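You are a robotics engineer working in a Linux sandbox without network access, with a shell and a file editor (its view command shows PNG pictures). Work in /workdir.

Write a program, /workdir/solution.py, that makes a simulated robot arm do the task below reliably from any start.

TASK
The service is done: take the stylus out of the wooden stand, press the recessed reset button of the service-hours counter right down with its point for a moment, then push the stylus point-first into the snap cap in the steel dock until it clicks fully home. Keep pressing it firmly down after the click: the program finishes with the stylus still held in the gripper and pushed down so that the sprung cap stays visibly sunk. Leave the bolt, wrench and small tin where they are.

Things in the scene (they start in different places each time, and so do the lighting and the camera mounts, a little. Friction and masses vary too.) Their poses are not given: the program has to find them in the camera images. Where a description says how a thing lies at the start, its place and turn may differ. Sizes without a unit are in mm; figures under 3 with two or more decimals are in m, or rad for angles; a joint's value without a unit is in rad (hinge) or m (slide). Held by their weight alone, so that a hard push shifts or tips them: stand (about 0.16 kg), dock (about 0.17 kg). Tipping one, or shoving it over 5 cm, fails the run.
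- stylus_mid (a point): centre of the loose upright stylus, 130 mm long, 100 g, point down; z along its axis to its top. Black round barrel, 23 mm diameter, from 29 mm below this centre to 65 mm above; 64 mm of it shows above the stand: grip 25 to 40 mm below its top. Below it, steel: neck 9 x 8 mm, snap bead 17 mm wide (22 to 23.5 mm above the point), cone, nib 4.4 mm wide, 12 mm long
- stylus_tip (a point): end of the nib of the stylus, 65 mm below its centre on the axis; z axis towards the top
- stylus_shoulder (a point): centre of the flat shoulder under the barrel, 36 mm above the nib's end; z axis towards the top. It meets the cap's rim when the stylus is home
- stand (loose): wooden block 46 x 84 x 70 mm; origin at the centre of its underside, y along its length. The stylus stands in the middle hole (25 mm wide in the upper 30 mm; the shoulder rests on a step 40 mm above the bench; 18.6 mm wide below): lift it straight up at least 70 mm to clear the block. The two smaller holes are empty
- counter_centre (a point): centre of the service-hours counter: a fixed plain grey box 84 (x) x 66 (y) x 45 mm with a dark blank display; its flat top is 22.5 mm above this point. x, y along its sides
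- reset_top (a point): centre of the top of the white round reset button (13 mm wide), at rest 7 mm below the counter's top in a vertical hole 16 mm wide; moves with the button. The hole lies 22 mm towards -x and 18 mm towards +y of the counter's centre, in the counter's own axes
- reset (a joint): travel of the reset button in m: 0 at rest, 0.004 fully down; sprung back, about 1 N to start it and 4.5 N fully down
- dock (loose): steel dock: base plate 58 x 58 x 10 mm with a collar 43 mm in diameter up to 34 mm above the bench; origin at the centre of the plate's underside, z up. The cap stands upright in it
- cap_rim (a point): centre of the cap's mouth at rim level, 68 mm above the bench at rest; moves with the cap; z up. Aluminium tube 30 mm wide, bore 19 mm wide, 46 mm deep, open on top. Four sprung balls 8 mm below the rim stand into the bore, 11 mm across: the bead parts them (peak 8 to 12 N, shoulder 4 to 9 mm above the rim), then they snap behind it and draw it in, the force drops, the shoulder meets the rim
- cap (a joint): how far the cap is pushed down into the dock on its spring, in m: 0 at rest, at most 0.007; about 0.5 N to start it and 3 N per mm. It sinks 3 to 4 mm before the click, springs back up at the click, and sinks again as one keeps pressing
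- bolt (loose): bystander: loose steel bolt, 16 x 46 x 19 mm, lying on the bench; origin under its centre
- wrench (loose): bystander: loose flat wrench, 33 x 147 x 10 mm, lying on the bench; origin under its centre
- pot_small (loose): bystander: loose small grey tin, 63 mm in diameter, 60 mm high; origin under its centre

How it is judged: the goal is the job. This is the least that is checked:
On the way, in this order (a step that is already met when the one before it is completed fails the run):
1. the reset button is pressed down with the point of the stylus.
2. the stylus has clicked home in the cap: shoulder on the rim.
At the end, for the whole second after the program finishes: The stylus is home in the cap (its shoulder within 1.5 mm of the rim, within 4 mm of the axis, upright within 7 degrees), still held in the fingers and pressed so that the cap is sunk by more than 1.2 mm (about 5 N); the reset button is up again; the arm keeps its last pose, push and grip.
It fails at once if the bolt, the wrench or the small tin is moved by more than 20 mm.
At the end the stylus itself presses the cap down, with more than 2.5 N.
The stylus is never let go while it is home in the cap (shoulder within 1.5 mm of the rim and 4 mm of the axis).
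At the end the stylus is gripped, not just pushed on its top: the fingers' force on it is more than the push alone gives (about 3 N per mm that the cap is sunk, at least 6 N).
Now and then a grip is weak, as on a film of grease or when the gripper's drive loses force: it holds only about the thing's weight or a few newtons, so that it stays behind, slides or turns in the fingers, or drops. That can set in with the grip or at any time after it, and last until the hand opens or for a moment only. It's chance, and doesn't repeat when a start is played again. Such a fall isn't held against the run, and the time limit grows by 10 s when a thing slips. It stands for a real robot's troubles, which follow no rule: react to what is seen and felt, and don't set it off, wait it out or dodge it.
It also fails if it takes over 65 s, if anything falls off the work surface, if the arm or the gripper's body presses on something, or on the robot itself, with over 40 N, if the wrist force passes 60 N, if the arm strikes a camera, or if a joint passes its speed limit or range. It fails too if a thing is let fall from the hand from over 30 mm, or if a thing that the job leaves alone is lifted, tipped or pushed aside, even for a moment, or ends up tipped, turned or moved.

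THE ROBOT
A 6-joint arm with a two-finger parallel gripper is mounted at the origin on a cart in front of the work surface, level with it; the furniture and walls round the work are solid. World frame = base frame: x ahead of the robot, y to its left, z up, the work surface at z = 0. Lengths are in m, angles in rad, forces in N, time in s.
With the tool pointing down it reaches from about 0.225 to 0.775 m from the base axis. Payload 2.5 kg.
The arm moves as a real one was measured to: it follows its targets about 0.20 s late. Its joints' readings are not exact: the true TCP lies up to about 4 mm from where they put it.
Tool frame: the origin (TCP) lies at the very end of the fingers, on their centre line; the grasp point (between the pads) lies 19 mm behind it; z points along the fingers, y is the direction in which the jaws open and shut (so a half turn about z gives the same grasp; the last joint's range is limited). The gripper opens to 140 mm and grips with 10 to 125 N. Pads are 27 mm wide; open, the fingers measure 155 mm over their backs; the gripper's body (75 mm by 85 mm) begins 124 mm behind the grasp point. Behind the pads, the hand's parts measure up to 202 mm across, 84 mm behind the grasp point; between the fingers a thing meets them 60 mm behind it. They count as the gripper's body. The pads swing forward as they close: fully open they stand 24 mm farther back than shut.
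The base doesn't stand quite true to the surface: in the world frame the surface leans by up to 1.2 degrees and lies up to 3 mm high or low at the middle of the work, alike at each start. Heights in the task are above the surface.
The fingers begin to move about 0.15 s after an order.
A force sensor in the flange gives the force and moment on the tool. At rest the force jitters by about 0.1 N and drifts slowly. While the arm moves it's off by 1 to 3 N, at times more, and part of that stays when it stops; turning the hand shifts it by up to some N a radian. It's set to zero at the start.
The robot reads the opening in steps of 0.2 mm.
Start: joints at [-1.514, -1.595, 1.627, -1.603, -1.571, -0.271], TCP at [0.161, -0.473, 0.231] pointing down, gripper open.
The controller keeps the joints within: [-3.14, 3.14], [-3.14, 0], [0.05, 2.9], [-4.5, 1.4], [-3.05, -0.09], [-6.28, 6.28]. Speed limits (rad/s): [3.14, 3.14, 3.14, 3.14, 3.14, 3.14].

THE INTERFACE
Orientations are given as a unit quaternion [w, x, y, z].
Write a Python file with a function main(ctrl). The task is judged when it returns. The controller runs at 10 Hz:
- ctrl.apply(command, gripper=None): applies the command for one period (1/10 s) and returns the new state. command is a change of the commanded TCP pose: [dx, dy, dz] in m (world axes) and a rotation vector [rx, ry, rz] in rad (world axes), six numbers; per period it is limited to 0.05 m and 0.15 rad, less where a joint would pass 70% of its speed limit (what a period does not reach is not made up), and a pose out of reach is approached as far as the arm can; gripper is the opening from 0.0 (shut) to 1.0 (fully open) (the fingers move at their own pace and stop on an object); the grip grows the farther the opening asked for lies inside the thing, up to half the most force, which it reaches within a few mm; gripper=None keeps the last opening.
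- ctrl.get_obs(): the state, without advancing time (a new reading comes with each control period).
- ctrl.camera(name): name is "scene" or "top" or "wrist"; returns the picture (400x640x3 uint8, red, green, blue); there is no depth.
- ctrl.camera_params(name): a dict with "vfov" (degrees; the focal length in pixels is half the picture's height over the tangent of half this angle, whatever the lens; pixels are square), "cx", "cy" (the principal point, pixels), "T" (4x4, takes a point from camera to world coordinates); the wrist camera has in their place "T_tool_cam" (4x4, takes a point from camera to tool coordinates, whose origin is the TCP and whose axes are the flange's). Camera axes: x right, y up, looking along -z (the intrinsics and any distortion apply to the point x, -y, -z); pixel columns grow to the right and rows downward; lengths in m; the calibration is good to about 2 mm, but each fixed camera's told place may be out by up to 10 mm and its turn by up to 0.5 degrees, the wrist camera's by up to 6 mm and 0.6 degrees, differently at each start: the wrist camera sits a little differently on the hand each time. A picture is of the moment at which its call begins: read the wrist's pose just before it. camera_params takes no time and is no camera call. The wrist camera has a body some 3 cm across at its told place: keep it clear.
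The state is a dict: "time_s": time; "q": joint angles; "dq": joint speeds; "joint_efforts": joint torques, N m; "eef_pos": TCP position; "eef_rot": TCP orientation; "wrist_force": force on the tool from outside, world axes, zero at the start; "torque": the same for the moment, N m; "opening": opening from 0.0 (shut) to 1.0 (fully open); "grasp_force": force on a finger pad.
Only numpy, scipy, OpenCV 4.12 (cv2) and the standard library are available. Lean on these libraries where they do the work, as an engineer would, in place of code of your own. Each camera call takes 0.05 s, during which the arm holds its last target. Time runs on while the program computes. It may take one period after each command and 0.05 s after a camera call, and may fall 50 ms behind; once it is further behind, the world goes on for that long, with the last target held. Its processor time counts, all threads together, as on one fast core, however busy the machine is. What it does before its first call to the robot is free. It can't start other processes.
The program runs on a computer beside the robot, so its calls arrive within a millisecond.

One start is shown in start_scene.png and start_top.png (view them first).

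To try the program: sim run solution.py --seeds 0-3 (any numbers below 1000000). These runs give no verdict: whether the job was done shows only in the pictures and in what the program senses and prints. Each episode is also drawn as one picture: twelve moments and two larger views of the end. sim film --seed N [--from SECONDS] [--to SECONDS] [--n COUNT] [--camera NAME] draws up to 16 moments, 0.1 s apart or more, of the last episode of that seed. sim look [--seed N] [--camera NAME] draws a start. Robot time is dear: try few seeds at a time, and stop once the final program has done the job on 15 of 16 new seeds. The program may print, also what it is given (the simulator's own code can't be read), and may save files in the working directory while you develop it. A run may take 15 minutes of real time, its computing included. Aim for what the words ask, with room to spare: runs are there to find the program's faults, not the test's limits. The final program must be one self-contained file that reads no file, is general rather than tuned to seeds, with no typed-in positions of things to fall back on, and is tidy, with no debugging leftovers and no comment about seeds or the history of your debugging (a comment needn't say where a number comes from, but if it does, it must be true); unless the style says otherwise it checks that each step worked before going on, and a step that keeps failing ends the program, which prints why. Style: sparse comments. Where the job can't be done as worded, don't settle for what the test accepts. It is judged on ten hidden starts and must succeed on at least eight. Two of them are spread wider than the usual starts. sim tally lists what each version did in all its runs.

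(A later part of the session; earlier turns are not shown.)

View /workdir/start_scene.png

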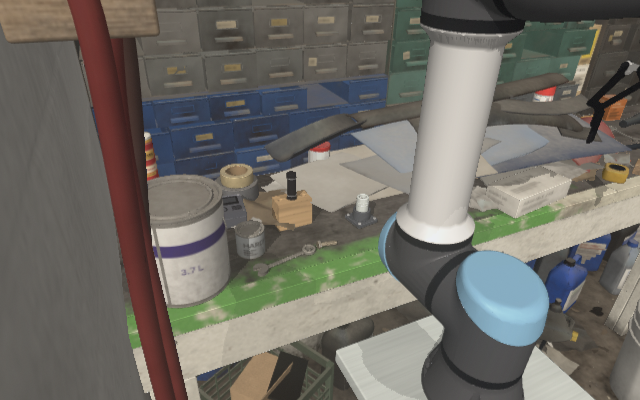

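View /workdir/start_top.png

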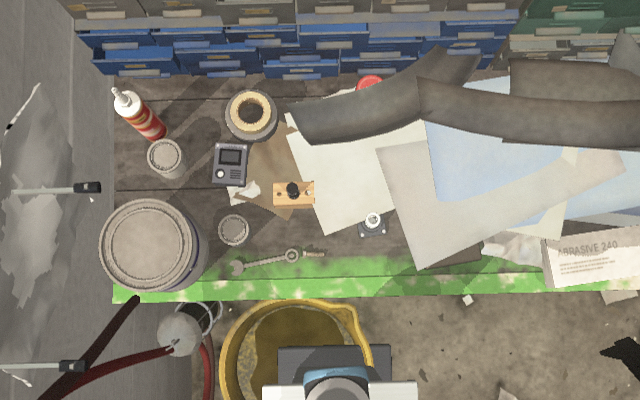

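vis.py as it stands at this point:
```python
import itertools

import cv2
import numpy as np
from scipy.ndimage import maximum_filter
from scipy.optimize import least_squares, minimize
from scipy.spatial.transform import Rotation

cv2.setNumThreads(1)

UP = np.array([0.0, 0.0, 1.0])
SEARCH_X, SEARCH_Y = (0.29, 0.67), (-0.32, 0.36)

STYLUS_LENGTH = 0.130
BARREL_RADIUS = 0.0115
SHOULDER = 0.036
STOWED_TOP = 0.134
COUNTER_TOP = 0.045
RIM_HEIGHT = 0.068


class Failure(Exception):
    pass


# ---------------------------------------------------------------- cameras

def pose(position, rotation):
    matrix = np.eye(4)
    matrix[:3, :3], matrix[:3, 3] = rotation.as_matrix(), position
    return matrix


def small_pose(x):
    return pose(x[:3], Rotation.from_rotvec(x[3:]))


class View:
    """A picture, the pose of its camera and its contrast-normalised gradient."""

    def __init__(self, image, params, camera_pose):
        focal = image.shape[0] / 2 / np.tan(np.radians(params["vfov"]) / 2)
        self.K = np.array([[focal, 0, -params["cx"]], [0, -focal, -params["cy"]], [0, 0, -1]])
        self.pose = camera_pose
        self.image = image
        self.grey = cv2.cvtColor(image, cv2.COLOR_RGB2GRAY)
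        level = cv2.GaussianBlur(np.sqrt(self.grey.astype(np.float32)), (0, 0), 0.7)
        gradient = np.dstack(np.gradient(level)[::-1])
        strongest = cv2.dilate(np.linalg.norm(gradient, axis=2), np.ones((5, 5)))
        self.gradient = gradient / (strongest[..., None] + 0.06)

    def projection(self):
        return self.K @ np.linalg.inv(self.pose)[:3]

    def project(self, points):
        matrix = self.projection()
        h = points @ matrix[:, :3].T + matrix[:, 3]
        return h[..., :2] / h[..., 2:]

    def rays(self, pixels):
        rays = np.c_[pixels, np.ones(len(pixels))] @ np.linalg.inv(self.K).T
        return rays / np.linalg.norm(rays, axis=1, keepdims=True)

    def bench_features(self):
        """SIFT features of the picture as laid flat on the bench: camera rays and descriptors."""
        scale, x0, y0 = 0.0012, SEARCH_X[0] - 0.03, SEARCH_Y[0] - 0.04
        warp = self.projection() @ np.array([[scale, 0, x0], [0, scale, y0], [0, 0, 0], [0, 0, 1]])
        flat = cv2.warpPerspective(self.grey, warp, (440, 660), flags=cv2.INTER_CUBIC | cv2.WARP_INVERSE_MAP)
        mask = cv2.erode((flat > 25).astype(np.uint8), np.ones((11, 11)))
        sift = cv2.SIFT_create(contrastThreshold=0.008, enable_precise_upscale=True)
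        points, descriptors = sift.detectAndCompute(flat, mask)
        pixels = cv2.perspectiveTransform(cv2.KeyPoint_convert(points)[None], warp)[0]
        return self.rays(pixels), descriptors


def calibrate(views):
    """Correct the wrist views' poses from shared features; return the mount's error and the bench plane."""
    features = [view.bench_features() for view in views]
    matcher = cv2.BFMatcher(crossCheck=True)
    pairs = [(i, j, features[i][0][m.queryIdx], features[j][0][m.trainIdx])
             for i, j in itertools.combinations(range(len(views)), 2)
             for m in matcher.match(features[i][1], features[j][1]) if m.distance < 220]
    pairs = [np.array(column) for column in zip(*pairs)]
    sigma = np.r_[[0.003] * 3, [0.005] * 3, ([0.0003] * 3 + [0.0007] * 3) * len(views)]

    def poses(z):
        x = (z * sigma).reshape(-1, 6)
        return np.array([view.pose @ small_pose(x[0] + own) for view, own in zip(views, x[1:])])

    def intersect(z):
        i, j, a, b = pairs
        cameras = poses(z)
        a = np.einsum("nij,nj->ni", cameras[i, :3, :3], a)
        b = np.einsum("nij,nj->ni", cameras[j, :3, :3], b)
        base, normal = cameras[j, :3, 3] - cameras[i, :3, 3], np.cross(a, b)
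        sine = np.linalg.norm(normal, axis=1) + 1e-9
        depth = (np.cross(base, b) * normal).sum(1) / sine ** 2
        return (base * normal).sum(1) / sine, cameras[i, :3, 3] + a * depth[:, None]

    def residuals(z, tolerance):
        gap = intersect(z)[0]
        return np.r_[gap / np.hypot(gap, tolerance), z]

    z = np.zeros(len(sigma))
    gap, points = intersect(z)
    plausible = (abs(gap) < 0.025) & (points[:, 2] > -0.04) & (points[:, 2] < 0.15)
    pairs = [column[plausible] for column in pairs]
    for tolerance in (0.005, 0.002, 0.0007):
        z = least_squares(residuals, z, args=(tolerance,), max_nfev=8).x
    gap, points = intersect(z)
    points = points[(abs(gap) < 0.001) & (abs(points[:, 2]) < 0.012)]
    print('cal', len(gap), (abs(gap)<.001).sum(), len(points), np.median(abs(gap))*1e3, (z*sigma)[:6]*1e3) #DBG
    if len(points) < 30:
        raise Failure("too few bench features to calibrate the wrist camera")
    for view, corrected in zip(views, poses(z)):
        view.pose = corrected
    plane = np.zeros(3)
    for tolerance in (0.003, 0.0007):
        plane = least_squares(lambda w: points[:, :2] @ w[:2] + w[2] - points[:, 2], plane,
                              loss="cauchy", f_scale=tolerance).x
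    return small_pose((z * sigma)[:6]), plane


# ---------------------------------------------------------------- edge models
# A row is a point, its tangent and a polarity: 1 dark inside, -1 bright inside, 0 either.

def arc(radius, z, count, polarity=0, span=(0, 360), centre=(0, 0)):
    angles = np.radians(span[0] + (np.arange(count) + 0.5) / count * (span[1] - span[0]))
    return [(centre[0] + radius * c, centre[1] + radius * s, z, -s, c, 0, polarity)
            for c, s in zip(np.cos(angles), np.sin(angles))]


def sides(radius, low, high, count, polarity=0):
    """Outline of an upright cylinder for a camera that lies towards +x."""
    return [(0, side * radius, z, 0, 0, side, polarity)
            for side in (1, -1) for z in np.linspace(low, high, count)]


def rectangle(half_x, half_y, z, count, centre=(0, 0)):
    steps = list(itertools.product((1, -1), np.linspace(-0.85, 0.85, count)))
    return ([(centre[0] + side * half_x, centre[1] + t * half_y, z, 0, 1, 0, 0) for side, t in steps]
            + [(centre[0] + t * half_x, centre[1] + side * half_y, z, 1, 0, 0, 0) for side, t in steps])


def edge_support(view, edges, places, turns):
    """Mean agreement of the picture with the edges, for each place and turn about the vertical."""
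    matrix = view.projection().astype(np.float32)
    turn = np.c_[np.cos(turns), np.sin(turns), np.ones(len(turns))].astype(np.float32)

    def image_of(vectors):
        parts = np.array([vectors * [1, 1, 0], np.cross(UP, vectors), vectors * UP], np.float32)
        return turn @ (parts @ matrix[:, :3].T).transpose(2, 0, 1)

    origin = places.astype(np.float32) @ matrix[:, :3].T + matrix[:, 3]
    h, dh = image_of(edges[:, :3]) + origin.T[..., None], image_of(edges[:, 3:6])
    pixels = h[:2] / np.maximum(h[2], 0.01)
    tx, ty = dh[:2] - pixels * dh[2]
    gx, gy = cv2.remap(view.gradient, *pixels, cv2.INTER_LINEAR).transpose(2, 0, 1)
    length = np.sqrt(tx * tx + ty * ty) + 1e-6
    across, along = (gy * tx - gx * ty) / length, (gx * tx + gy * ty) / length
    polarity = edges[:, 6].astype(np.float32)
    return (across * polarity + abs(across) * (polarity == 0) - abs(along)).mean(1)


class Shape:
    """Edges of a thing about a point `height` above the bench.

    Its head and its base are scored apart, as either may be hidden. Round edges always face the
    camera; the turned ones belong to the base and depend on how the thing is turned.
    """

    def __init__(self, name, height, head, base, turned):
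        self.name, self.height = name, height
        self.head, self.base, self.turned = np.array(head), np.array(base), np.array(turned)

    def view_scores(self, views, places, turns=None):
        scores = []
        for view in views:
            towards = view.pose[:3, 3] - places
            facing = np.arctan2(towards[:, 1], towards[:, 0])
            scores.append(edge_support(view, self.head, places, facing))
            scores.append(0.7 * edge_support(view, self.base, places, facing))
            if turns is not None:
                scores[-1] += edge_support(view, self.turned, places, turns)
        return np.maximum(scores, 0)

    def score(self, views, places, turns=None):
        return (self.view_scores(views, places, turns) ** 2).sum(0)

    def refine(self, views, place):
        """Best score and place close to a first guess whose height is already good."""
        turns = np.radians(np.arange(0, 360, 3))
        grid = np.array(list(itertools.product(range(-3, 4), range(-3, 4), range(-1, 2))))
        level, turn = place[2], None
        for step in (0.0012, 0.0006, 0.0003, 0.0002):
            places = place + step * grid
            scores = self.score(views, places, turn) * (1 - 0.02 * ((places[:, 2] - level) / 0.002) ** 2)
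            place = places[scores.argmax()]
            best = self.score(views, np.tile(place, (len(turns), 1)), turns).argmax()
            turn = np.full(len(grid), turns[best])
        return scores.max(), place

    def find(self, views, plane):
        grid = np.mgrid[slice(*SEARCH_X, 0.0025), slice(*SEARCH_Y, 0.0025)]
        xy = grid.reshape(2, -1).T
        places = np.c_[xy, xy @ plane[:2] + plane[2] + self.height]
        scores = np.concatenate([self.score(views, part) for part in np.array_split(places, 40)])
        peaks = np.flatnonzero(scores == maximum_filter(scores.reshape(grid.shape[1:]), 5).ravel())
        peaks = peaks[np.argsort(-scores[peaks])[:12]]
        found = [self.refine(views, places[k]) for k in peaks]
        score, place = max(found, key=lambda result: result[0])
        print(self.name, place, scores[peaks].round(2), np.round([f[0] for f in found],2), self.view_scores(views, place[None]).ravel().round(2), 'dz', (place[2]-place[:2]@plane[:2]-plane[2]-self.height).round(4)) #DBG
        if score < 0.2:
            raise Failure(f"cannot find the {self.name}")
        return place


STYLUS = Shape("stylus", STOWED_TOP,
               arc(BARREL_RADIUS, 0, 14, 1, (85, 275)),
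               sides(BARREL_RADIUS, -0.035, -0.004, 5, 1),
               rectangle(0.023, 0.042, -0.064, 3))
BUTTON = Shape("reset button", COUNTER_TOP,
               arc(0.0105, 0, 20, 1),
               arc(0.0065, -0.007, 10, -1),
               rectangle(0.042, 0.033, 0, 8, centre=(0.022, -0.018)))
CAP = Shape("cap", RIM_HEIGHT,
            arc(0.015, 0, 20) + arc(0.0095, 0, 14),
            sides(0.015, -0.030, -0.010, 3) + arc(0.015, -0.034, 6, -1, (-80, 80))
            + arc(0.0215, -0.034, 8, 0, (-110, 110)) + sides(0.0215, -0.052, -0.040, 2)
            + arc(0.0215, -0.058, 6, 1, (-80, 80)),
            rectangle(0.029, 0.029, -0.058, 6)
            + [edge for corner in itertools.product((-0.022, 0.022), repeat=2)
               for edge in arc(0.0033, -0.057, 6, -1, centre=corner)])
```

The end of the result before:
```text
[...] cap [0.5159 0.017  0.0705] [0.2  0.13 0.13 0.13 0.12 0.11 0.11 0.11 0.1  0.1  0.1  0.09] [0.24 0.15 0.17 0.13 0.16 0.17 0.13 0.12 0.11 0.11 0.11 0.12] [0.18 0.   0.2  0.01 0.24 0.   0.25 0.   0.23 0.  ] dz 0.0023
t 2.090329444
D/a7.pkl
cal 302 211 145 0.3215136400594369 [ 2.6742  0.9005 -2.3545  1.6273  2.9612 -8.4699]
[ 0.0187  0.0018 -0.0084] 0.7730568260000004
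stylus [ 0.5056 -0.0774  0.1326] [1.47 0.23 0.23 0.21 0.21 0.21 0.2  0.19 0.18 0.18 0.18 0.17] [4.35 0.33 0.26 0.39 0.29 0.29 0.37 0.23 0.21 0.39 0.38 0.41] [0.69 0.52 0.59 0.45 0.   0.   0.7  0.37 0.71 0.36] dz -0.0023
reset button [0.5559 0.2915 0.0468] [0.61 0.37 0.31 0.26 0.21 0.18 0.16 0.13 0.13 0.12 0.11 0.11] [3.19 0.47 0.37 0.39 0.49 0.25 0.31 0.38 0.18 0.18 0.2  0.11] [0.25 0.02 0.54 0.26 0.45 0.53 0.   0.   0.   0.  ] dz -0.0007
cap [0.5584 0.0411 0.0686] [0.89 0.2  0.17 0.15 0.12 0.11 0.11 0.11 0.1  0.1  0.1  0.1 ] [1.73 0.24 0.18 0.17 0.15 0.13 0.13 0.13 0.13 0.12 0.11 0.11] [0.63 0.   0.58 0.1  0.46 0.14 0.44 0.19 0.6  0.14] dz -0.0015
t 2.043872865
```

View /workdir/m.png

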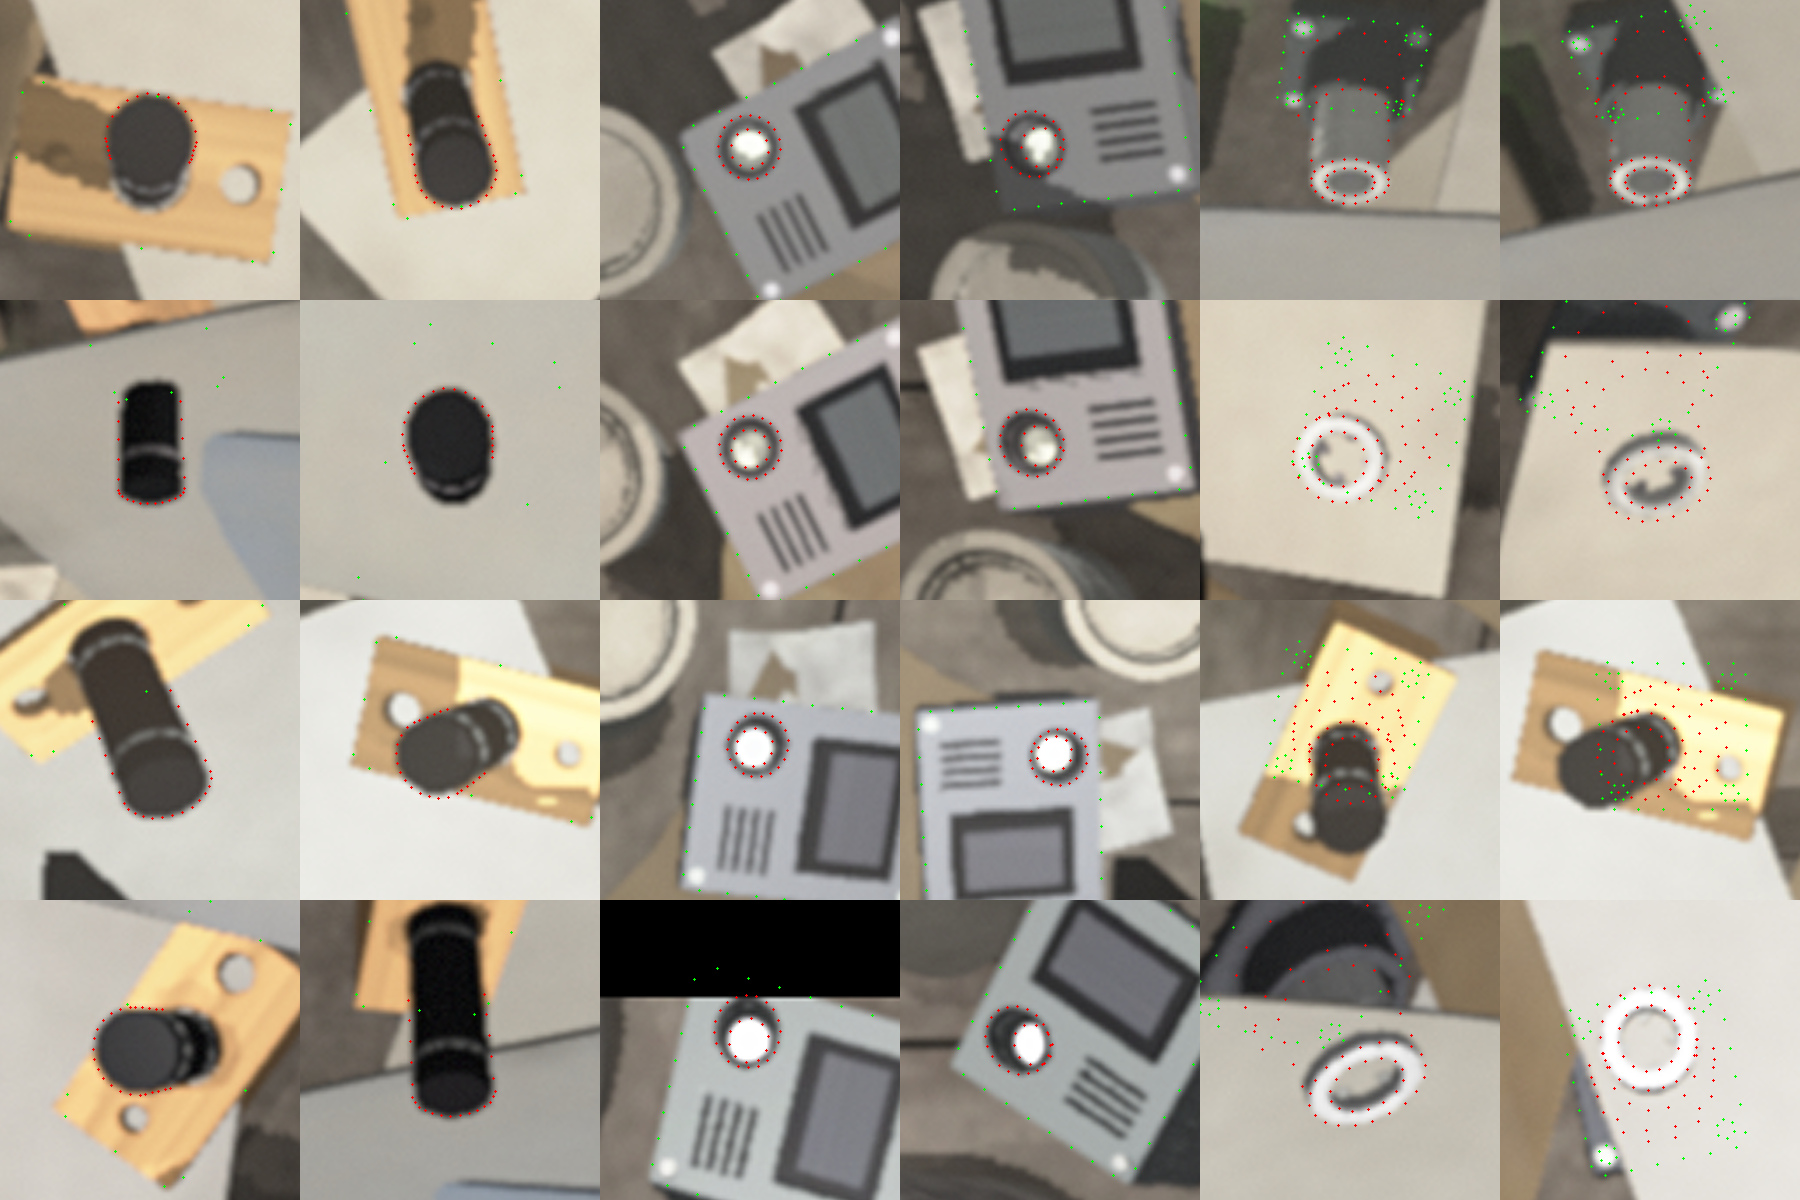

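```bash
cd /workdir; python3 - <<'E'
s=open('vis.py').read()
s=s.replace("def find(self, views, plane):","def find(self, views, plane, taken=()):")
s=s.replace("        peaks = np.flatnonzero","        for other in taken:\n            scores[np.linalg.norm(xy - other[:2], axis=1) < 0.04] = 0\n        peaks = np.flatnonzero")
s=s.replace("arc(BARREL_RADIUS","arc(0.011").replace("sides(BARREL_RADIUS","sides(0.011").replace("arc(0.0105","arc(0.010").replace("(-0.022, 0.022)","(-0.023, 0.023)").replace("(-0.32, 0.36)","(-0.32, 0.38)").replace(", minimize","")
open('vis.py','w').write(s)
E
cat > mot.py <<'E'


def attitude(yaw, tilt=0):
    return Rotation.from_euler("ZYX", [yaw, tilt, 180], degrees=True)

class Arm:
    def __init__(self, ctrl):
        self.ctrl = ctrl
        self.state = ctrl.get_obs()
        self.target, self.rotation = self.position.copy(), self.orientation
        self.mount_error = np.eye(4)
        self.bias = np.zeros(3)
    @property
    def position(self): return np.array(self.state["eef_pos"])
    @property
    def orientation(self): return Rotation.from_quat(np.roll(self.state["eef_rot"], -1))
    @property
    def force(self): return self.state["wrist_force"] - self.bias
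    def step(self, shift=np.zeros(3), turn=np.zeros(3), gripper=None):
        self.target = self.target + shift
        self.rotation = Rotation.from_rotvec(turn) * self.rotation
        self.state = self.ctrl.apply(np.r_[shift, turn], gripper)
    def wait(self, n):
        for _ in range(n): self.step()
    def move(self, p, rotation=None, speed=.25, settle=3):
        shift = p - self.target
        turn = np.zeros(3) if rotation is None else (rotation * self.rotation.inv()).as_rotvec()
        n = int(max(np.linalg.norm(shift) / speed * 10, np.linalg.norm(turn) / .085, 4)) + 1
        for share in np.diff(1 - np.cos(np.linspace(0, np.pi, n + 1))) / 2:
            self.step(share * shift, share * turn)
        self.wait(settle)
    def tare(self):
        f = []
        for _ in range(4):
            self.step(); f.append(self.state["wrist_force"])
        self.bias = np.mean(f, 0)
    def look(self):
        self.state = self.ctrl.get_obs()
        par = self.ctrl.camera_params("wrist")
        return View(self.ctrl.camera("wrist"), par, pose(self.position, self.orientation) @ par["T_tool_cam"] @ self.mount_error)

def main(ctrl):
    arm = Arm(ctrl); views = []
    for p, y, t in [((.43,-.05,.19),-60,0),((.43,.07,.19),0,0),((.50,.14,.19),70,0),((.46,-.03,.17),90,40),((.41,-.03,.17),115,42)]:
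        arm.move(np.array(p), attitude(y, t), settle=4); views.append(arm.look())
    ctrl.camera('scene')
    arm.mount_error, plane = calibrate(views)
    top = STYLUS.find(views, plane); button = BUTTON.find(views, plane); rim = CAP.find(views, plane, [top, button])
    R = Rotation.from_rotvec([plane[1], -plane[0], 0]) * attitude(90)
    n = R.apply([0, 0, -1])
    arm.step(gripper=.4)
    arm.move(top + .035 * n, R); arm.look(); ctrl.camera('scene')
    arm.move(top - .053 * n, speed=.1); arm.look()
    arm.step(gripper=0); arm.wait(10); arm.look()
    arm.move(top + .045 * n, speed=.1); arm.look(); ctrl.camera('scene')
    L = .077
    arm.move(button + (L + .057) * n); arm.look(); ctrl.camera('scene')
    arm.move(button + (L + .004) * n, speed=.1); arm.tare(); arm.look(); ctrl.camera('scene')
    for k in range(60):
        d = L - (arm.position - button) @ n
        print('b', round(d * 1e3, 2), arm.force.round(1))
        if arm.force @ n > 8: break
        arm.step(-n * (.001 if d < 5 else .0004))
    for k in range(4):
        arm.step(); print('b', round((L - (arm.position - button) @ n) * 1e3, 2), arm.force.round(1))
    arm.look(); ctrl.camera('scene')
    arm.move(button + (L + .057) * n, speed=.1)
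    arm.move(rim + (L + .034) * n); arm.look(); ctrl.camera('scene')
    arm.move(rim + (L + .004) * n, speed=.1); arm.tare(); arm.look(); ctrl.camera('scene')
    for k in range(70):
        d = L - SHOULDER - (arm.position - rim) @ n
        print('c', round(d * 1e3, 2), arm.force.round(1), round(arm.state['grasp_force'], 1), round(arm.state['opening'] * 140, 1))
        if arm.force @ n > 15 or d > 3: break
        arm.step(-n * (.002 if d < -17 else .0007))
    arm.wait(4); print(arm.force); arm.look(); ctrl.camera('scene')
E
cat > log.py <<'E'

_main = main
def main(ctrl):
    import pickle, os
    np.set_printoptions(precision=4, suppress=True, linewidth=190)
    out, trace = [], []
    class P:
        get_obs, camera_params = staticmethod(ctrl.get_obs), staticmethod(ctrl.camera_params)
        def apply(s, c, gripper=None):
            o = ctrl.apply(c, gripper); trace.append((np.array(c), gripper, o)); return o
        def camera(s, n):
            o = ctrl.get_obs(); im = ctrl.camera(n); out.append(dict(name=n, obs=o, img=im, par=ctrl.camera_params(n))); return im
    try: _main(P())
    finally:
        out.append(dict(name='trace', trace=trace))
        f = 'D/r_%d' % int(ctrl.camera_params('top')['T'][0, 3] * 1e6)
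        while os.path.exists(f + '.pkl'): f += 'b'
        pickle.dump(out, open(f + '.pkl', 'wb')); print('saved', f)
E
cat vis.py mot.py log.py > dev.py; sim run dev.py --seeds 38
```

```text
seed 38: ran (33.66 s, 1.96 s of it while the program computed)
  peaks (forces smoothed over 0.04 s; joint_speed as a share of its limit): {'wrist_N': 25.21, 'joint_speed': 0.39}
  printed:
    cal 377 258 218 0.3217410883771925 [-0.7521  2.8917 -1.2074 -0.5338 -0.8594  1.0688]
    stylus [0.5119 0.0184 0.1351] [1.82 0.26 0.25 0.22 0.21 0.21 0.2  0.2  0.19 0.19 0.19 0.17] [7.06 0.37 0.31 0.28 0.42 0.22 0.23 0.32 0.2  0.33 0.36 0.24] [0.02 0.58 0.64 0.48 0.23 0.52 0.77 0.51 0.78 0.56] dz -0.0004
    reset button [0.5384 0.1769 0.0478] [0.68 0.19 0.16 0.12 0.11 0.11 0.11 0.1  0.1  0.1  0.1  0.1 ] [3.66 0.23 0.33 0.16 0.2  0.24 0.12 0.21 0.15 0.13 0.15 0.12] [0.   0.02 0.47 0.55 0.61 0.54 0.   0.   0.   0.  ] dz 0.0003
    cap [ 0.4909 -0.1678  0.0681] [0.13 0.12 0.11 0.11 0.1  0.09 0.09 0.09 0.08 0.08 0.08 0.08] [0.14 0.13 0.47 0.12 0.12 0.11 0.09 0.14 0.09 0.09 0.1  0.09] [0.01 0.01 0.   0.11 0.   0.   0.05 0.12 0.2  0.18] dz -0.0003
    b -3.97 [-0.1  0.1  0.1]
    b -3.87 [-0.1  0.2  0. ]
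    b -3.45 [ 0.2  0.1 -0.1]
    b -2.64 [-0.2  0.2  0.3]
    b -1.75 [ 0.2  0.5 -0. ]
    b -0.74 [0.5 0.2 0.5]
    b 0.25 [-0.   0.1 -0. ]
    b 1.18 [0.5 0.1 0.1]
    b 2.18 [0.3 0.7 0.1]
    b 3.21 [ 0.4  0.3 -0.3]
    b 4.26 [ 0.4  0.4 -0.1]
    b 5.22 [ 0.5  0.3 -0.3]
    b 6.19 [ 0.2 -0.1  0.1]
    b 7.23 [ 0.5 -0.   0.4]
    b 8.2 [0.2 0.3 0.9]
    b 9.11 [-0.4  0.1  1.8]
    b 10.06 [-0.6  0.3  2.7]
    b 11.0 [-0.7  0.1  3.7]
    b 11.91 [-1.2 -0.1  4.2]
    b 12.56 [-3.1 -0.3 13.5]
    b 12.98 [-5.3 -0.6 20.3]
    b 13.17 [-6.5 -0.4 23.4]
    b 13.31 [-6.9 -0.3 24.5]
    b 13.28 [-7.1 -0.5 25. ]
    c -39.93 [-0.1 -0.  -0.1] 60.9 20.1
    c -39.9 [ 0.  -0.2 -0.1] 60.9 20.1
    c -39.61 [-0.5 -0.2 -0.1] 60.9 20.1
    c -39.08 [-0.2  0.2 -0. ] 60.9 20.1
    c -38.4 [-0.3 -0.1 -0.2] 60.9 20.1
    c -37.7 [-0.1 -0.3 -0.1] 60.9 20.1
    c -37.04 [-0.2 -0.2 -0.2] 60.9 20.1
    c -36.31 [-0.2 -0.  -0.4] 60.9 20.1
    c -35.64 [-0.1 -0.1 -0. ] 60.9 20.1
    c -34.94 [-0.4 -0.   0.1] 60.9 20.1
    c -34.24 [-0.4 -0.3  0.1] 60.9 20.1
    c -33.54 [-0.3 -0.2  0.2] 60.9 20.1
    c -32.83 [-0.2 -0.  -0.1] 60.9 20.1
    c -32.15 [-0.2 -0.2 -0. ] 60.9 20.1
    c -31.44 [-0.2  0.1  0.2] 60.9 20.1
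    c -30.72 [-0.3 -0.  -0.2] 60.9 20.1
    c -30.06 [-0.3  0.5  0.2] 60.9 20.1
    c -29.35 [-0.5 -0.2 -0.1] 60.9 20.1
    c -28.68 [-0.3 -0.1 -0.3] 60.9 20.1
    c -27.93 [-0.6 -0.3 -0.2] 60.9 20.1
    c -27.28 [-0.4  0.2 -0.3] 60.9 20.1
    c -26.55 [-0.3 -0.1 -0. ] 60.9 20.1
    c -25.81 [-0.3  0.1 -0.2] 60.9 20.1
    c -25.14 [-0.5 -0.1 -0.3] 60.9 20.1
    c -24.43 [-0.4  0.  -0.2] 60.9 20.1
    c -23.78 [-0.2  0.1 -0.3] 60.9 20.1
    c -23.03 [-0.4  0.1 -0. ] 60.9 20.1
    c -22.3 [-0.1 -0.1  0.1] 60.9 20.1
    c -21.64 [-0.   0.1  0.1] 60.9 20.1
    c -20.95 [-0.2  0.  -0.1] 60.9 20.1
    c -20.26 [-0.3  0.  -0.2] 60.9 20.1
    c -19.54 [-0.3 -0.1 -0.3] 60.9 20.1
    c -18.84 [-0.2 -0.3 -0.3] 60.9 20.1
    c -18.12 [-0.2  0.1 -0.1] 60.9 20.1
    c -17.46 [-0.2  0.1 -0.3] 60.9 20.1
    c -16.78 [-0.4 -0.  -0.1] 60.9 20.1
    c -16.04 [-0.3 -0.1 -0.2] 60.9 20.1
    c -15.34 [-0.4 -0.2  0. ] 60.9 20.1
    c -14.67 [ 0.  -0.1 -0. ] 60.9 20.1
    c -13.91 [-0.2  0.   0.2] 60.9 20.1
    c -13.27 [-0.1 -0.4  0.7] 60.9 20.1
    c -12.63 [-0.6 -0.1  1.3] 60.9 20.1
    c -12.02 [-0.6  0.1  2. ] 60.9 20.1
    c -11.29 [-0.7  0.1  2.1] 60.9 20.1
    c -10.66 [-0.7 -0.2  2.9] 60.9 20.1
    c -10.02 [-0.5  0.1  3.4] 60.9 20.1
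    c -9.34 [-0.3 -0.1  4. ] 61.0 20.1
    c -8.72 [-0.5  0.   4.7] 61.0 20.1
    c -8.03 [-0.6 -0.1  5.3] 61.0 20.1
    c -7.39 [-0.5  0.3  5.5] 61.0 20.1
    c -6.65 [-0.7  0.1  2.6] 61.1 20.1
    c -5.73 [ 0.2 -0.4 -3.2] 61.0 20.1
    c -4.73 [-0.6  0.1 -1.4] 60.9 20.1
    c -3.95 [-0.1  0.1 -3.5] 60.9 20.1
    c -3.2 [-0.3 -0.4 -2.6] 60.9 20.1
    c -2.58 [-0.2 -0.1 -1.8] 61.0 20.1
    c -1.89 [ 0.1 -0.1 -1.3] 61.0 20.1
    c -1.28 [-0.2 -0.1 -0.2] 61.0 20.1
    c -0.68 [-0.6  0.5  1.5] 61.2 20.1
    c -0.06 [-1.1  0.   2.9] 61.5 20.1
    c 0.51 [-1.4  0.6  4.9] 61.7 20.1
    c 1.12 [-1.9  0.8  6.6] 61.8 20.1
    c 1.67 [-2.2  0.8  8.2] 62.0 20.1
    c 2.29 [-2.9  1.1 10.3] 62.2 20.1
    c 2.89 [-3.1  1.3 11.6] 62.3 20.1
    c 3.45 [-3.7  1.5 13.3] 62.5 20.1
    c 4.08 [-4.4  1.6 14.9] 62.6 20.1
    c 4.68 [-4.9  2.1 16.7] 62.8 20.1
    [-5.6144  2.3748 20.0298]
    saved D/r_302005
seed 38 drawn, picture: /workdir/pics/film_7_38.png
1 run
```

```bash
cd /workdir; python3 -c "
import pickle,cv2,numpy as np
d=pickle.load(open('D/r_302005.pkl','rb'))
W=[v['img'][:,:,::-1] for v in d if v['name']=='wrist'];S=[v['img'][:,:,::-1] for v in d if v['name']=='scene']
r=[cv2.resize(i[130:330,200:400],None,fx=2.2,fy=2.2,interpolation=cv2.INTER_CUBIC) for i in W[3:]]
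r=[(255*(i/255)**.6).astype(np.uint8) for i in r]
r+=[cv2.resize(i[80:280,210:410],None,fx=2.2,fy=2.2,interpolation=cv2.INTER_CUBIC) for i in S[1:]]
print(len(r))
cv2.imwrite('m.png',np.vstack([np.hstack(r[k*4:k*4+4]) for k in range(5)]))
np.set_printoptions(precision=3,suppress=True)
for c,g,o in d[-1]['trace'][108:165]: print(round(o['time_s'],1),g,o['eef_pos'],o['wrist_force'],o['torque'],round(o['opening']*140,1),round(o['grasp_force'],1))
"
```

View /workdir/m.png

```text
20
13.3 None [0.513 0.019 0.087] [0.457 2.05  0.24 ] [0.043 0.018 0.013] 55.9 0.0
13.4 None [0.513 0.019 0.084] [ 0.577  2.226 -0.033] [ 0.058  0.018 -0.006] 55.9 0.0
13.5 None [0.513 0.019 0.083] [0.146 2.417 0.269] [0.079 0.021 0.014] 55.9 0.0
13.6 0 [0.513 0.019 0.082] [0.05  2.202 0.221] [0.07  0.011 0.004] 55.9 0.0
13.7 None [0.513 0.019 0.082] [0.475 2.43  0.008] [0.062 0.016 0.005] 46.2 0.0
13.8 None [0.513 0.019 0.082] [-2.221  2.647  6.744] [0.116 0.774 0.015] 21.3 13.2
13.9 None [0.513 0.019 0.082] [-0.123  2.164  3.057] [0.073 0.106 0.01 ] 20.1 60.7
14.0 None [0.513 0.019 0.082] [-0.089  2.167  2.91 ] [0.076 0.121 0.007] 20.1 60.7
14.1 None [0.513 0.019 0.082] [0.084 2.267 3.096] [0.08  0.121 0.006] 20.1 60.7
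14.2 None [0.513 0.019 0.082] [-0.097  2.295  2.927] [0.08  0.119 0.006] 20.1 60.7
14.3 None [0.513 0.019 0.082] [0.142 2.265 3.026] [0.082 0.115 0.013] 20.1 60.7
14.4 None [0.513 0.019 0.082] [0.094 2.265 3.048] [0.087 0.111 0.002] 20.1 60.7
14.5 None [0.513 0.019 0.082] [0.122 2.269 2.889] [0.083 0.115 0.008] 20.1 60.7
14.6 None [0.513 0.019 0.082] [0.108 2.18  3.299] [0.087 0.107 0.012] 20.1 60.7
14.8 None [0.513 0.019 0.082] [ 0.609  2.041 -0.269] [ 0.054 -0.009  0.001] 20.1 60.8
14.9 None [0.513 0.019 0.083] [ 0.432  2.345 -1.116] [0.066 0.006 0.015] 20.1 60.8
15.0 None [0.512 0.019 0.087] [ 0.118  1.998 -1.864] [ 0.071  0.013 -0.001] 20.1 60.8
15.1 None [0.512 0.019 0.095] [ 0.492  2.69  -2.098] [0.097 0.013 0.015] 20.1 60.8
15.2 None [0.512 0.019 0.106] [ 0.589  2.443 -1.232] [0.075 0.01  0.009] 20.1 60.8
15.3 None [0.512 0.018 0.119] [ 0.874  2.455 -1.662] [0.078 0.005 0.019] 20.1 60.8
15.4 None [0.512 0.018 0.133] [ 0.455  1.543 -0.96 ] [0.078 0.015 0.009] 20.1 60.8
15.5 None [0.512 0.018 0.147] [ 0.373  2.132 -0.694] [ 0.089  0.014 -0.001] 20.1 60.8
15.6 None [0.512 0.018 0.16 ] [ 0.586  1.978 -0.893] [0.086 0.006 0.002] 20.1 60.8
15.7 None [0.512 0.018 0.17 ] [-0.106  2.032 -0.715] [0.084 0.012 0.006] 20.1 60.8
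15.8 None [0.511 0.018 0.176] [ 0.37   2.144 -0.849] [0.097 0.025 0.001] 20.1 60.8
15.9 None [0.511 0.018 0.178] [-0.088  2.081 -0.647] [ 0.071  0.015 -0.004] 20.1 60.8
16.0 None [0.511 0.018 0.179] [ 0.111  2.033 -0.679] [ 0.07   0.013 -0.001] 20.1 60.8
16.2 None [0.511 0.019 0.18 ] [ 0.217  1.674 -1.067] [-0.003  0.039 -0.002] 20.1 60.8
16.3 None [0.512 0.023 0.18 ] [ 0.048  0.208 -0.844] [-0.172  0.07  -0.006] 20.1 60.8
16.4 None [0.514 0.036 0.18 ] [ 0.431 -0.052 -1.498] [-0.169  0.059  0.005] 20.1 60.8
16.5 None [0.518 0.058 0.181] [ 0.98   0.599 -0.395] [-0.101  0.036  0.008] 20.1 60.8
16.6 None [0.523 0.087 0.181] [ 0.952  1.647 -0.195] [ 0.025  0.033 -0.004] 20.1 60.8
16.7 None [0.528 0.118 0.181] [ 0.328  2.82  -0.144] [ 0.186 -0.023  0.02 ] 20.1 60.8
16.8 None [0.532 0.145 0.182] [ 1.57   3.274 -0.568] [ 0.299 -0.033  0.01 ] 20.1 60.8
16.9 None [0.535 0.162 0.182] [ 0.234  3.646 -0.111] [ 0.288 -0.021  0.003] 20.1 60.8
17.0 None [0.536 0.171 0.182] [ 0.671  2.52  -0.241] [ 0.177 -0.012  0.007] 20.1 60.8
17.1 None [0.536 0.174 0.182] [ 0.452  2.709 -0.402] [0.118 0.017 0.016] 20.1 60.8
17.3 None [0.536 0.176 0.182] [ 0.323  2.127 -0.532] [0.072 0.013 0.011] 20.1 60.8
17.4 None [0.536 0.176 0.18 ] [0.578 2.266 0.02 ] [0.079 0.003 0.016] 20.1 60.8
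17.5 None [0.537 0.176 0.174] [0.367 2.012 0.602] [ 0.058  0.026 -0.012] 20.1 60.8
17.6 None [0.537 0.176 0.164] [ 0.656  1.701 -0.054] [0.065 0.013 0.004] 20.1 60.8
17.7 None [0.537 0.176 0.153] [ 0.154  1.452 -0.919] [0.066 0.02  0.002] 20.1 60.8
17.8 None [0.537 0.177 0.142] [ 0.454  2.469 -1.785] [0.076 0.018 0.008] 20.1 60.8
17.9 None [0.537 0.177 0.134] [ 0.275  1.985 -1.152] [0.065 0.023 0.006] 20.1 60.8
18.0 None [0.537 0.177 0.131] [ 0.206  1.862 -1.52 ] [ 0.074  0.021 -0.001] 20.1 60.8
18.1 None [0.537 0.177 0.13 ] [ 0.219  1.849 -0.845] [0.062 0.023 0.001] 20.1 60.8
18.2 None [0.537 0.177 0.129] [ 0.131  2.022 -1.022] [ 0.069  0.021 -0.006] 20.1 60.8
18.3 None [0.537 0.177 0.129] [ 0.206  1.84  -0.654] [0.066 0.021 0.005] 20.1 60.8
18.4 None [0.537 0.177 0.129] [-0.003  1.752 -0.348] [ 0.067  0.016 -0.003] 20.1 60.8
18.5 None [0.537 0.177 0.129] [ 0.001  1.962 -0.585] [ 0.074  0.023 -0.003] 20.1 60.8
18.7 None [0.537 0.177 0.129] [ 0.02   2.057 -0.615] [ 0.06   0.025 -0.006] 20.1 60.8
18.8 None [0.537 0.177 0.128] [ 0.272  1.972 -0.768] [ 0.077  0.021 -0.007] 20.1 60.8
18.9 None [0.537 0.177 0.127] [-0.098  2.079 -0.396] [0.072 0.021 0.014] 20.1 60.8
19.0 None [0.537 0.177 0.127] [ 0.24   2.373 -0.685] [ 0.055  0.02  -0.009] 20.1 60.8
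19.1 None [0.537 0.177 0.126] [ 0.593  2.131 -0.167] [0.055 0.012 0.008] 20.1 60.8
19.2 None [0.537 0.177 0.125] [ 0.077  1.965 -0.688] [0.072 0.013 0.006] 20.1 60.8
19.3 None [0.537 0.177 0.124] [ 0.569  2.024 -0.595] [0.07  0.004 0.007] 20.1 60.8
```

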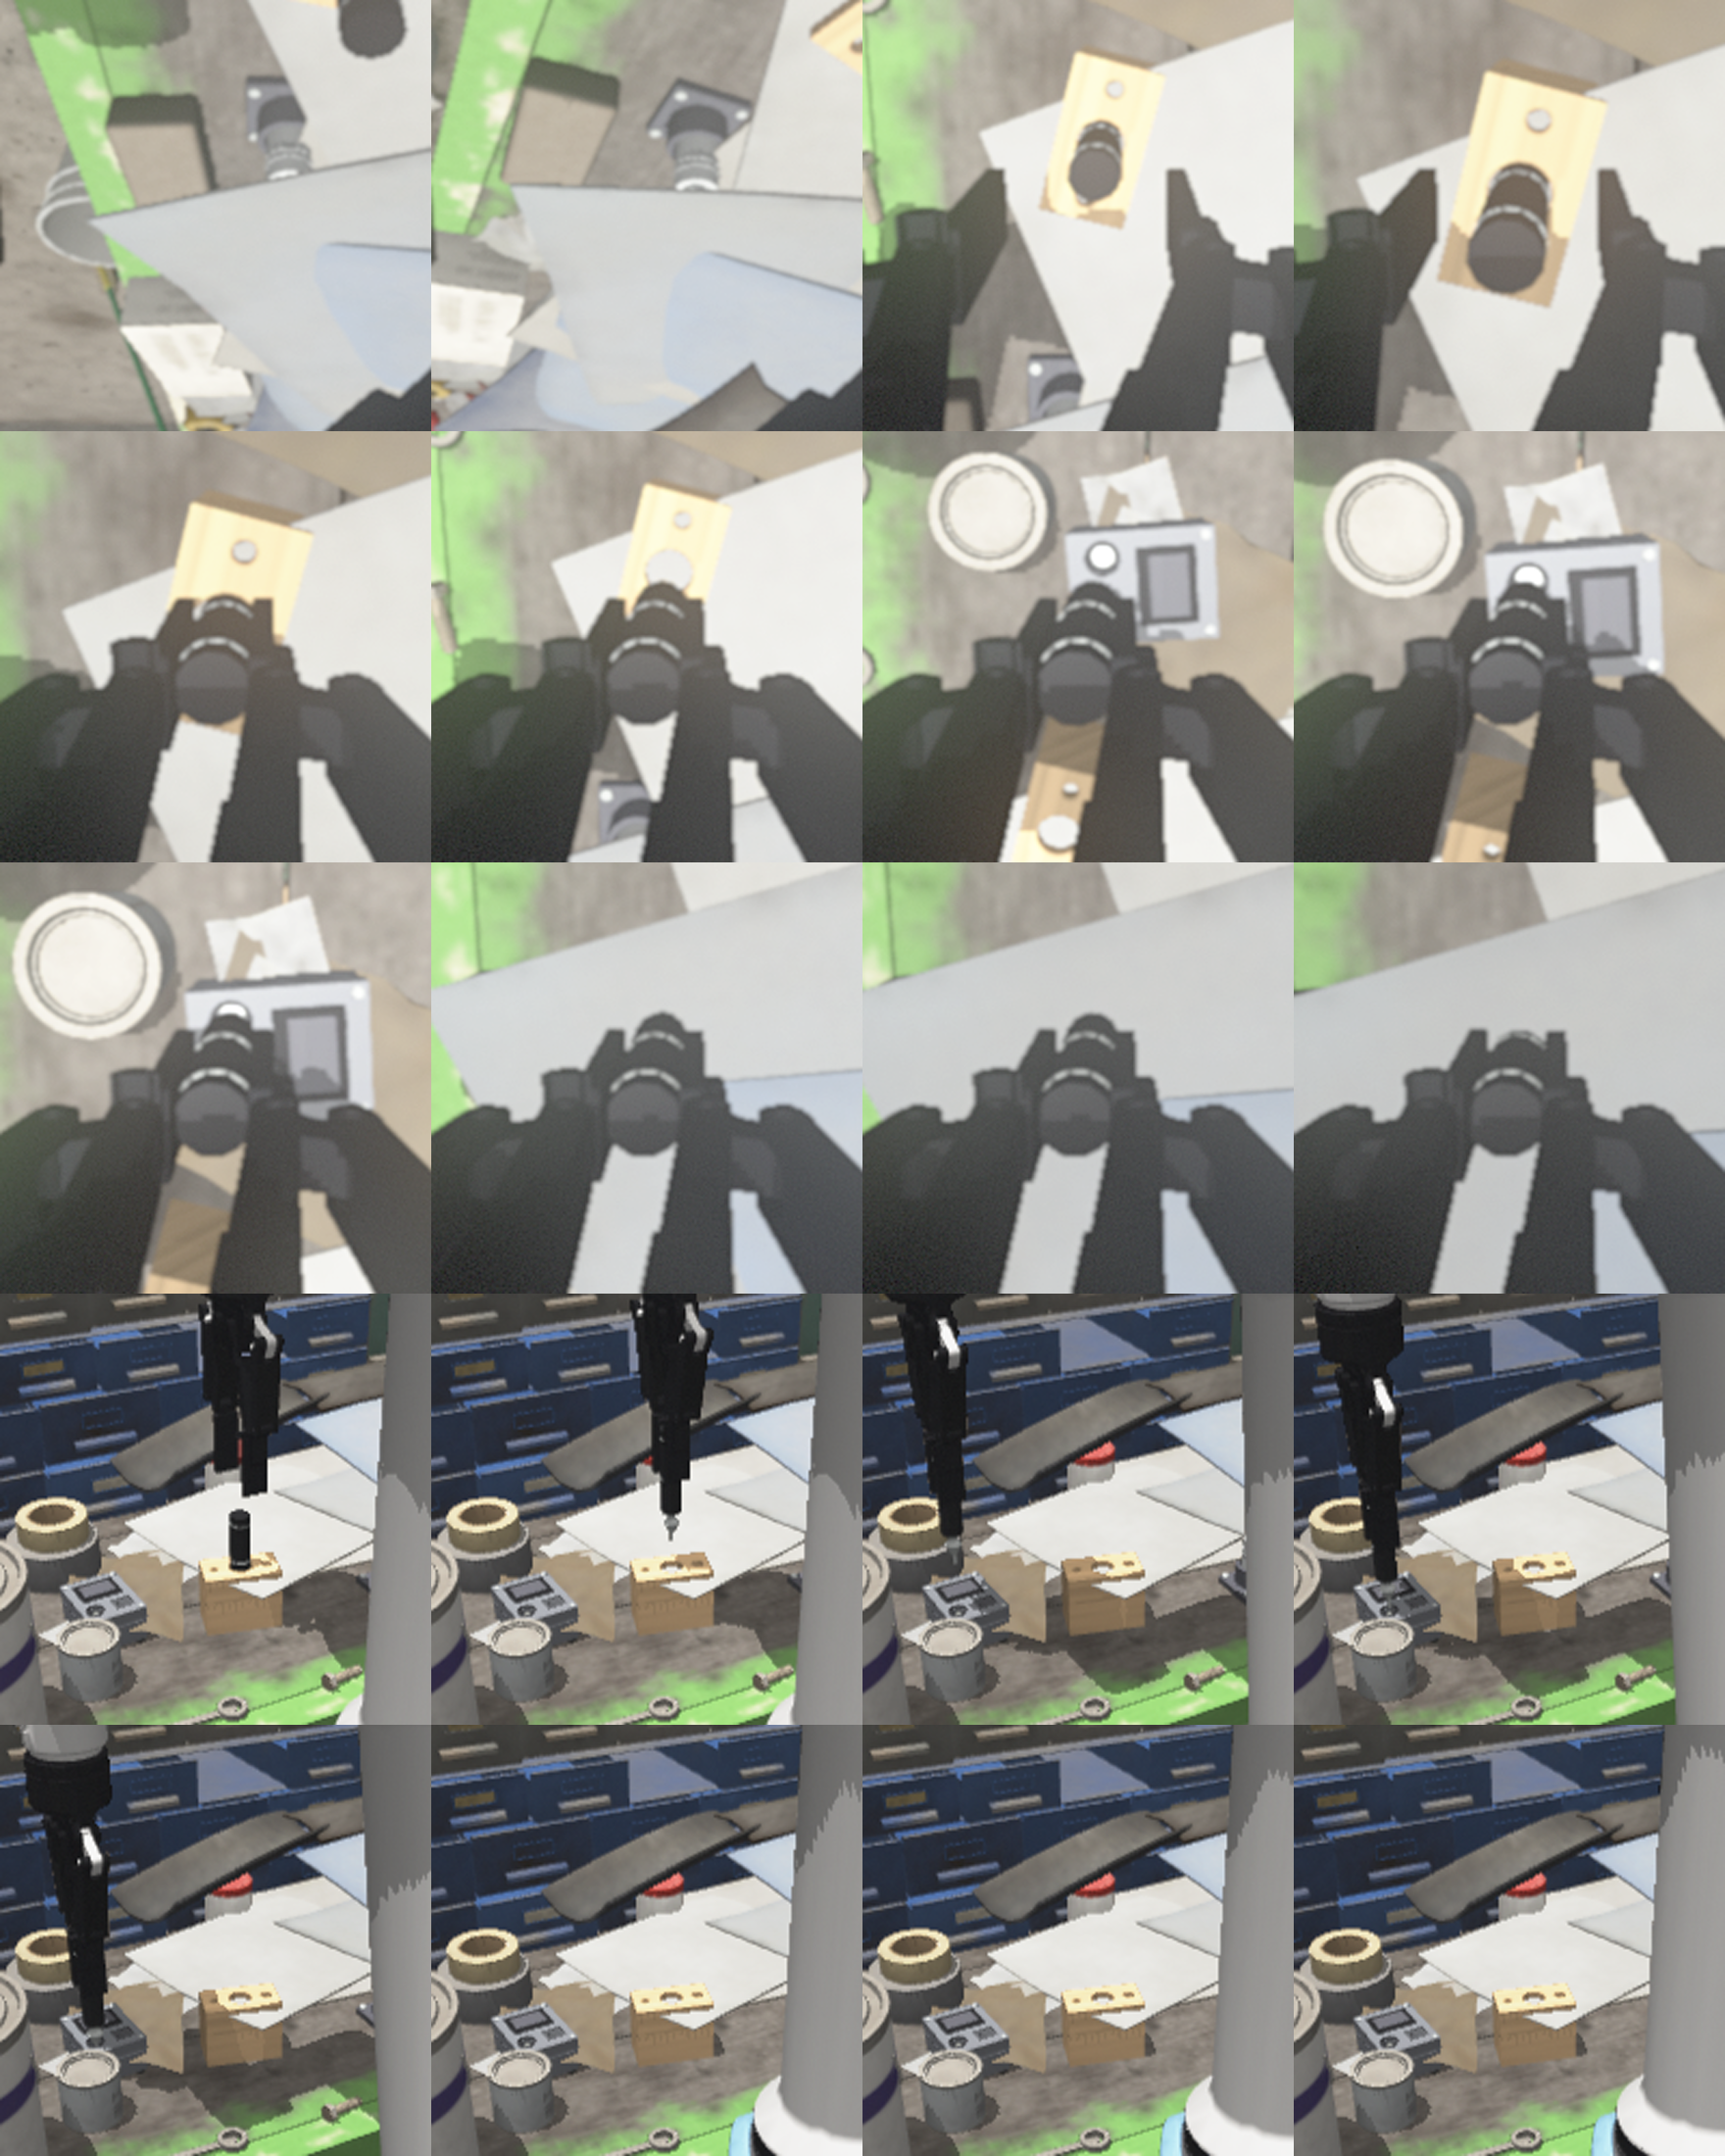

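```bash
cd /workdir; cat > t2.py <<'E'
from vis import *
import pickle
np.set_printoptions(precision=3,suppress=True,linewidth=190)
for f in('D/r_302005.pkl','D/a20.pkl'):
    d=[v for v in pickle.load(open(f,'rb')) if v['name']=='wrist'][:5]
    V=[View(v['img'],v['par'],pose(v['obs']['eef_pos'],Rotation.from_quat(np.roll(v['obs']['eef_rot'],-1)))@v['par']['T_tool_cam']) for v in d]
    m,pl=calibrate(V);p=STYLUS.find(V,pl);c=CAP.find(V,pl,[p])
    for v in V[3:]:
        for q,r,L in((p,.0115,66),(c,.015,36)):
            t=v.pose[:3,3]-q;t[2]=0;t/=np.linalg.norm(t);z=np.arange(0,L,1.)
            u=v.project(q+t*r-z[:,None]*UP/1e3).astype(np.float32)
            print(' '.join(f'{int(a)}:{b}' for a,b in zip(z,cv2.remap(v.grey,u[None],None,cv2.INTER_LINEAR)[0])))
E
python3 t2.py
```

```text
cal 377 258 218 0.3217411855989163 [-0.752  2.892 -1.207 -0.534 -0.859  1.069]
stylus [0.512 0.018 0.135] [1.82 0.26 0.25 0.22 0.21 0.21 0.2  0.2  0.19 0.19 0.19 0.17] [7.06 0.37 0.31 0.28 0.42 0.22 0.23 0.32 0.2  0.33 0.36 0.24] [0.02 0.58 0.64 0.48 0.23 0.52 0.77 0.51 0.78 0.56] dz -0.0004
cap [ 0.491 -0.168  0.068] [0.13 0.12 0.11 0.11 0.1  0.09 0.09 0.09 0.08 0.08 0.08 0.08] [0.14 0.13 0.47 0.12 0.12 0.11 0.09 0.14 0.09 0.12 0.09 0.1 ] [0.01 0.01 0.   0.11 0.   0.   0.05 0.12 0.2  0.18] dz -0.0003
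0:56 1:55 2:55 3:54 4:54 5:52 6:53 7:58 8:68 9:79 10:79 11:70 12:59 13:54 14:53 15:51 16:52 17:53 18:53 19:53 20:53 21:52 22:53 23:53 24:53 25:52 26:52 27:52 28:52 29:52 30:51 31:51 32:51 33:52 34:52 35:51 36:52 37:52 38:52 39:52 40:52 41:52 42:52 43:51 44:51 45:50 46:50 47:49 48:50 49:50 50:51 51:59 52:68 53:75 54:75 55:66 56:58 57:51 58:49 59:48 60:48 61:48 62:49 63:52 64:70 65:92
0:198 1:168 2:144 3:124 4:121 5:119 6:120 7:120 8:121 9:125 10:128 11:132 12:131 13:127 14:127 15:127 16:129 17:125 18:116 19:106 20:98 21:99 22:103 23:111 24:116 25:119 26:120 27:121 28:121 29:121 30:120 31:120 32:120 33:120 34:119 35:117
0:63 1:61 2:59 3:60 4:61 5:59 6:59 7:59 8:74 9:99 10:107 11:93 12:74 13:63 14:59 15:59 16:59 17:60 18:59 19:59 20:60 21:60 22:59 23:59 24:60 25:59 26:60 27:59 28:58 29:59 30:61 31:60 32:59 33:59 34:60 35:60 36:59 37:59 38:59 39:59 40:59 41:59 42:58 43:57 44:59 45:57 46:56 47:56 48:57 49:56 50:57 51:67 52:86 53:105 54:105 55:92 56:72 57:60 58:55 59:55 60:55 61:54 62:57 63:71 64:120 65:170
0:207 1:177 2:149 3:130 4:121 5:118 6:120 7:121 8:122 9:126 10:133 11:141 12:144 13:135 14:129 15:124 16:128 17:131 18:127 19:120 20:110 21:106 22:103 23:107 24:111 25:115 26:118 27:120 28:120 29:121 30:120 31:120 32:121 33:121 34:120 35:118
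cal 644 529 461 0.2688693563236904 [ 0.039  0.48  -2.738  2.174 -2.632 -5.832]
stylus [0.517 0.031 0.134] [2.09 0.32 0.28 0.26 0.24 0.23 0.22 0.2  0.2  0.19 0.18 0.18] [5.83 0.47 0.3  0.35 0.37 0.38 0.38 0.36 0.36 0.2  0.19 0.22] [0.   0.15 0.8  0.52 0.83 0.57 0.82 0.46 0.84 0.51] dz -0.0013
cap [ 0.473 -0.151  0.067] [0.87 0.13 0.13 0.11 0.1  0.1  0.1  0.09 0.08 0.08 0.07 0.07] [1.07 0.15 0.16 0.15 0.1  0.11 0.11 0.09 0.1  0.08 0.09 0.09] [0.01 0.   0.08 0.12 0.   0.   0.59 0.17 0.65 0.23] dz -0.0008
0:41 1:40 2:40 3:40 4:40 5:40 6:38 7:45 8:68 9:85 10:84 11:68 12:49 13:39 14:37 15:39 16:38 17:38 18:39 19:39 20:40 21:39 22:40 23:39 24:38 25:38 26:37 27:37 28:37 29:38 30:38 31:38 32:38 33:39 34:38 35:37 36:37 37:37 38:37 39:36 40:36 41:36 42:37 43:35 44:35 45:36 46:36 47:35 48:35 49:35 50:42 51:57 52:75 53:84 54:85 55:69 56:54 57:40 58:35 59:34 60:34 61:34 62:35 63:38 64:47 65:59
0:157 1:138 2:121 3:116 4:114 5:114 6:114 7:113 8:114 9:114 10:114 11:114 12:115 13:114 14:114 15:115 16:115 17:116 18:117 19:117 20:117 21:116 22:114 23:114 24:114 25:115 26:114 27:113 28:112 29:113 30:113 31:113 32:113 33:112 34:109 35:101
0:30 1:31 2:30 3:28 4:29 5:27 6:26 7:42 8:76 9:106 10:102 11:71 12:43 13:30 14:28 15:29 16:29 17:28 18:28 19:29 20:29 21:29 22:29 23:29 24:28 25:29 26:30 27:29 28:29 29:28 30:29 31:30 32:29 33:28 34:29 35:30 36:30 37:29 38:29 39:30 40:31 41:29 42:28 43:28 44:27 45:29 46:28 47:28 48:29 49:30 50:43 51:66 52:96 53:101 54:88 55:64 56:41 57:31 58:27 59:27 60:27 61:27 62:35 63:62 64:102 65:136
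0:159 1:139 2:128 3:121 4:119 5:119 6:120 7:120 8:120 9:119 10:119 11:120 12:120 13:119 14:119 15:119 16:119 17:120 18:121 19:120 20:119 21:117 22:118 23:118 24:118 25:118 26:118 27:117 28:117 29:118 30:119 31:118 32:116 33:114 34:106 35:97
```

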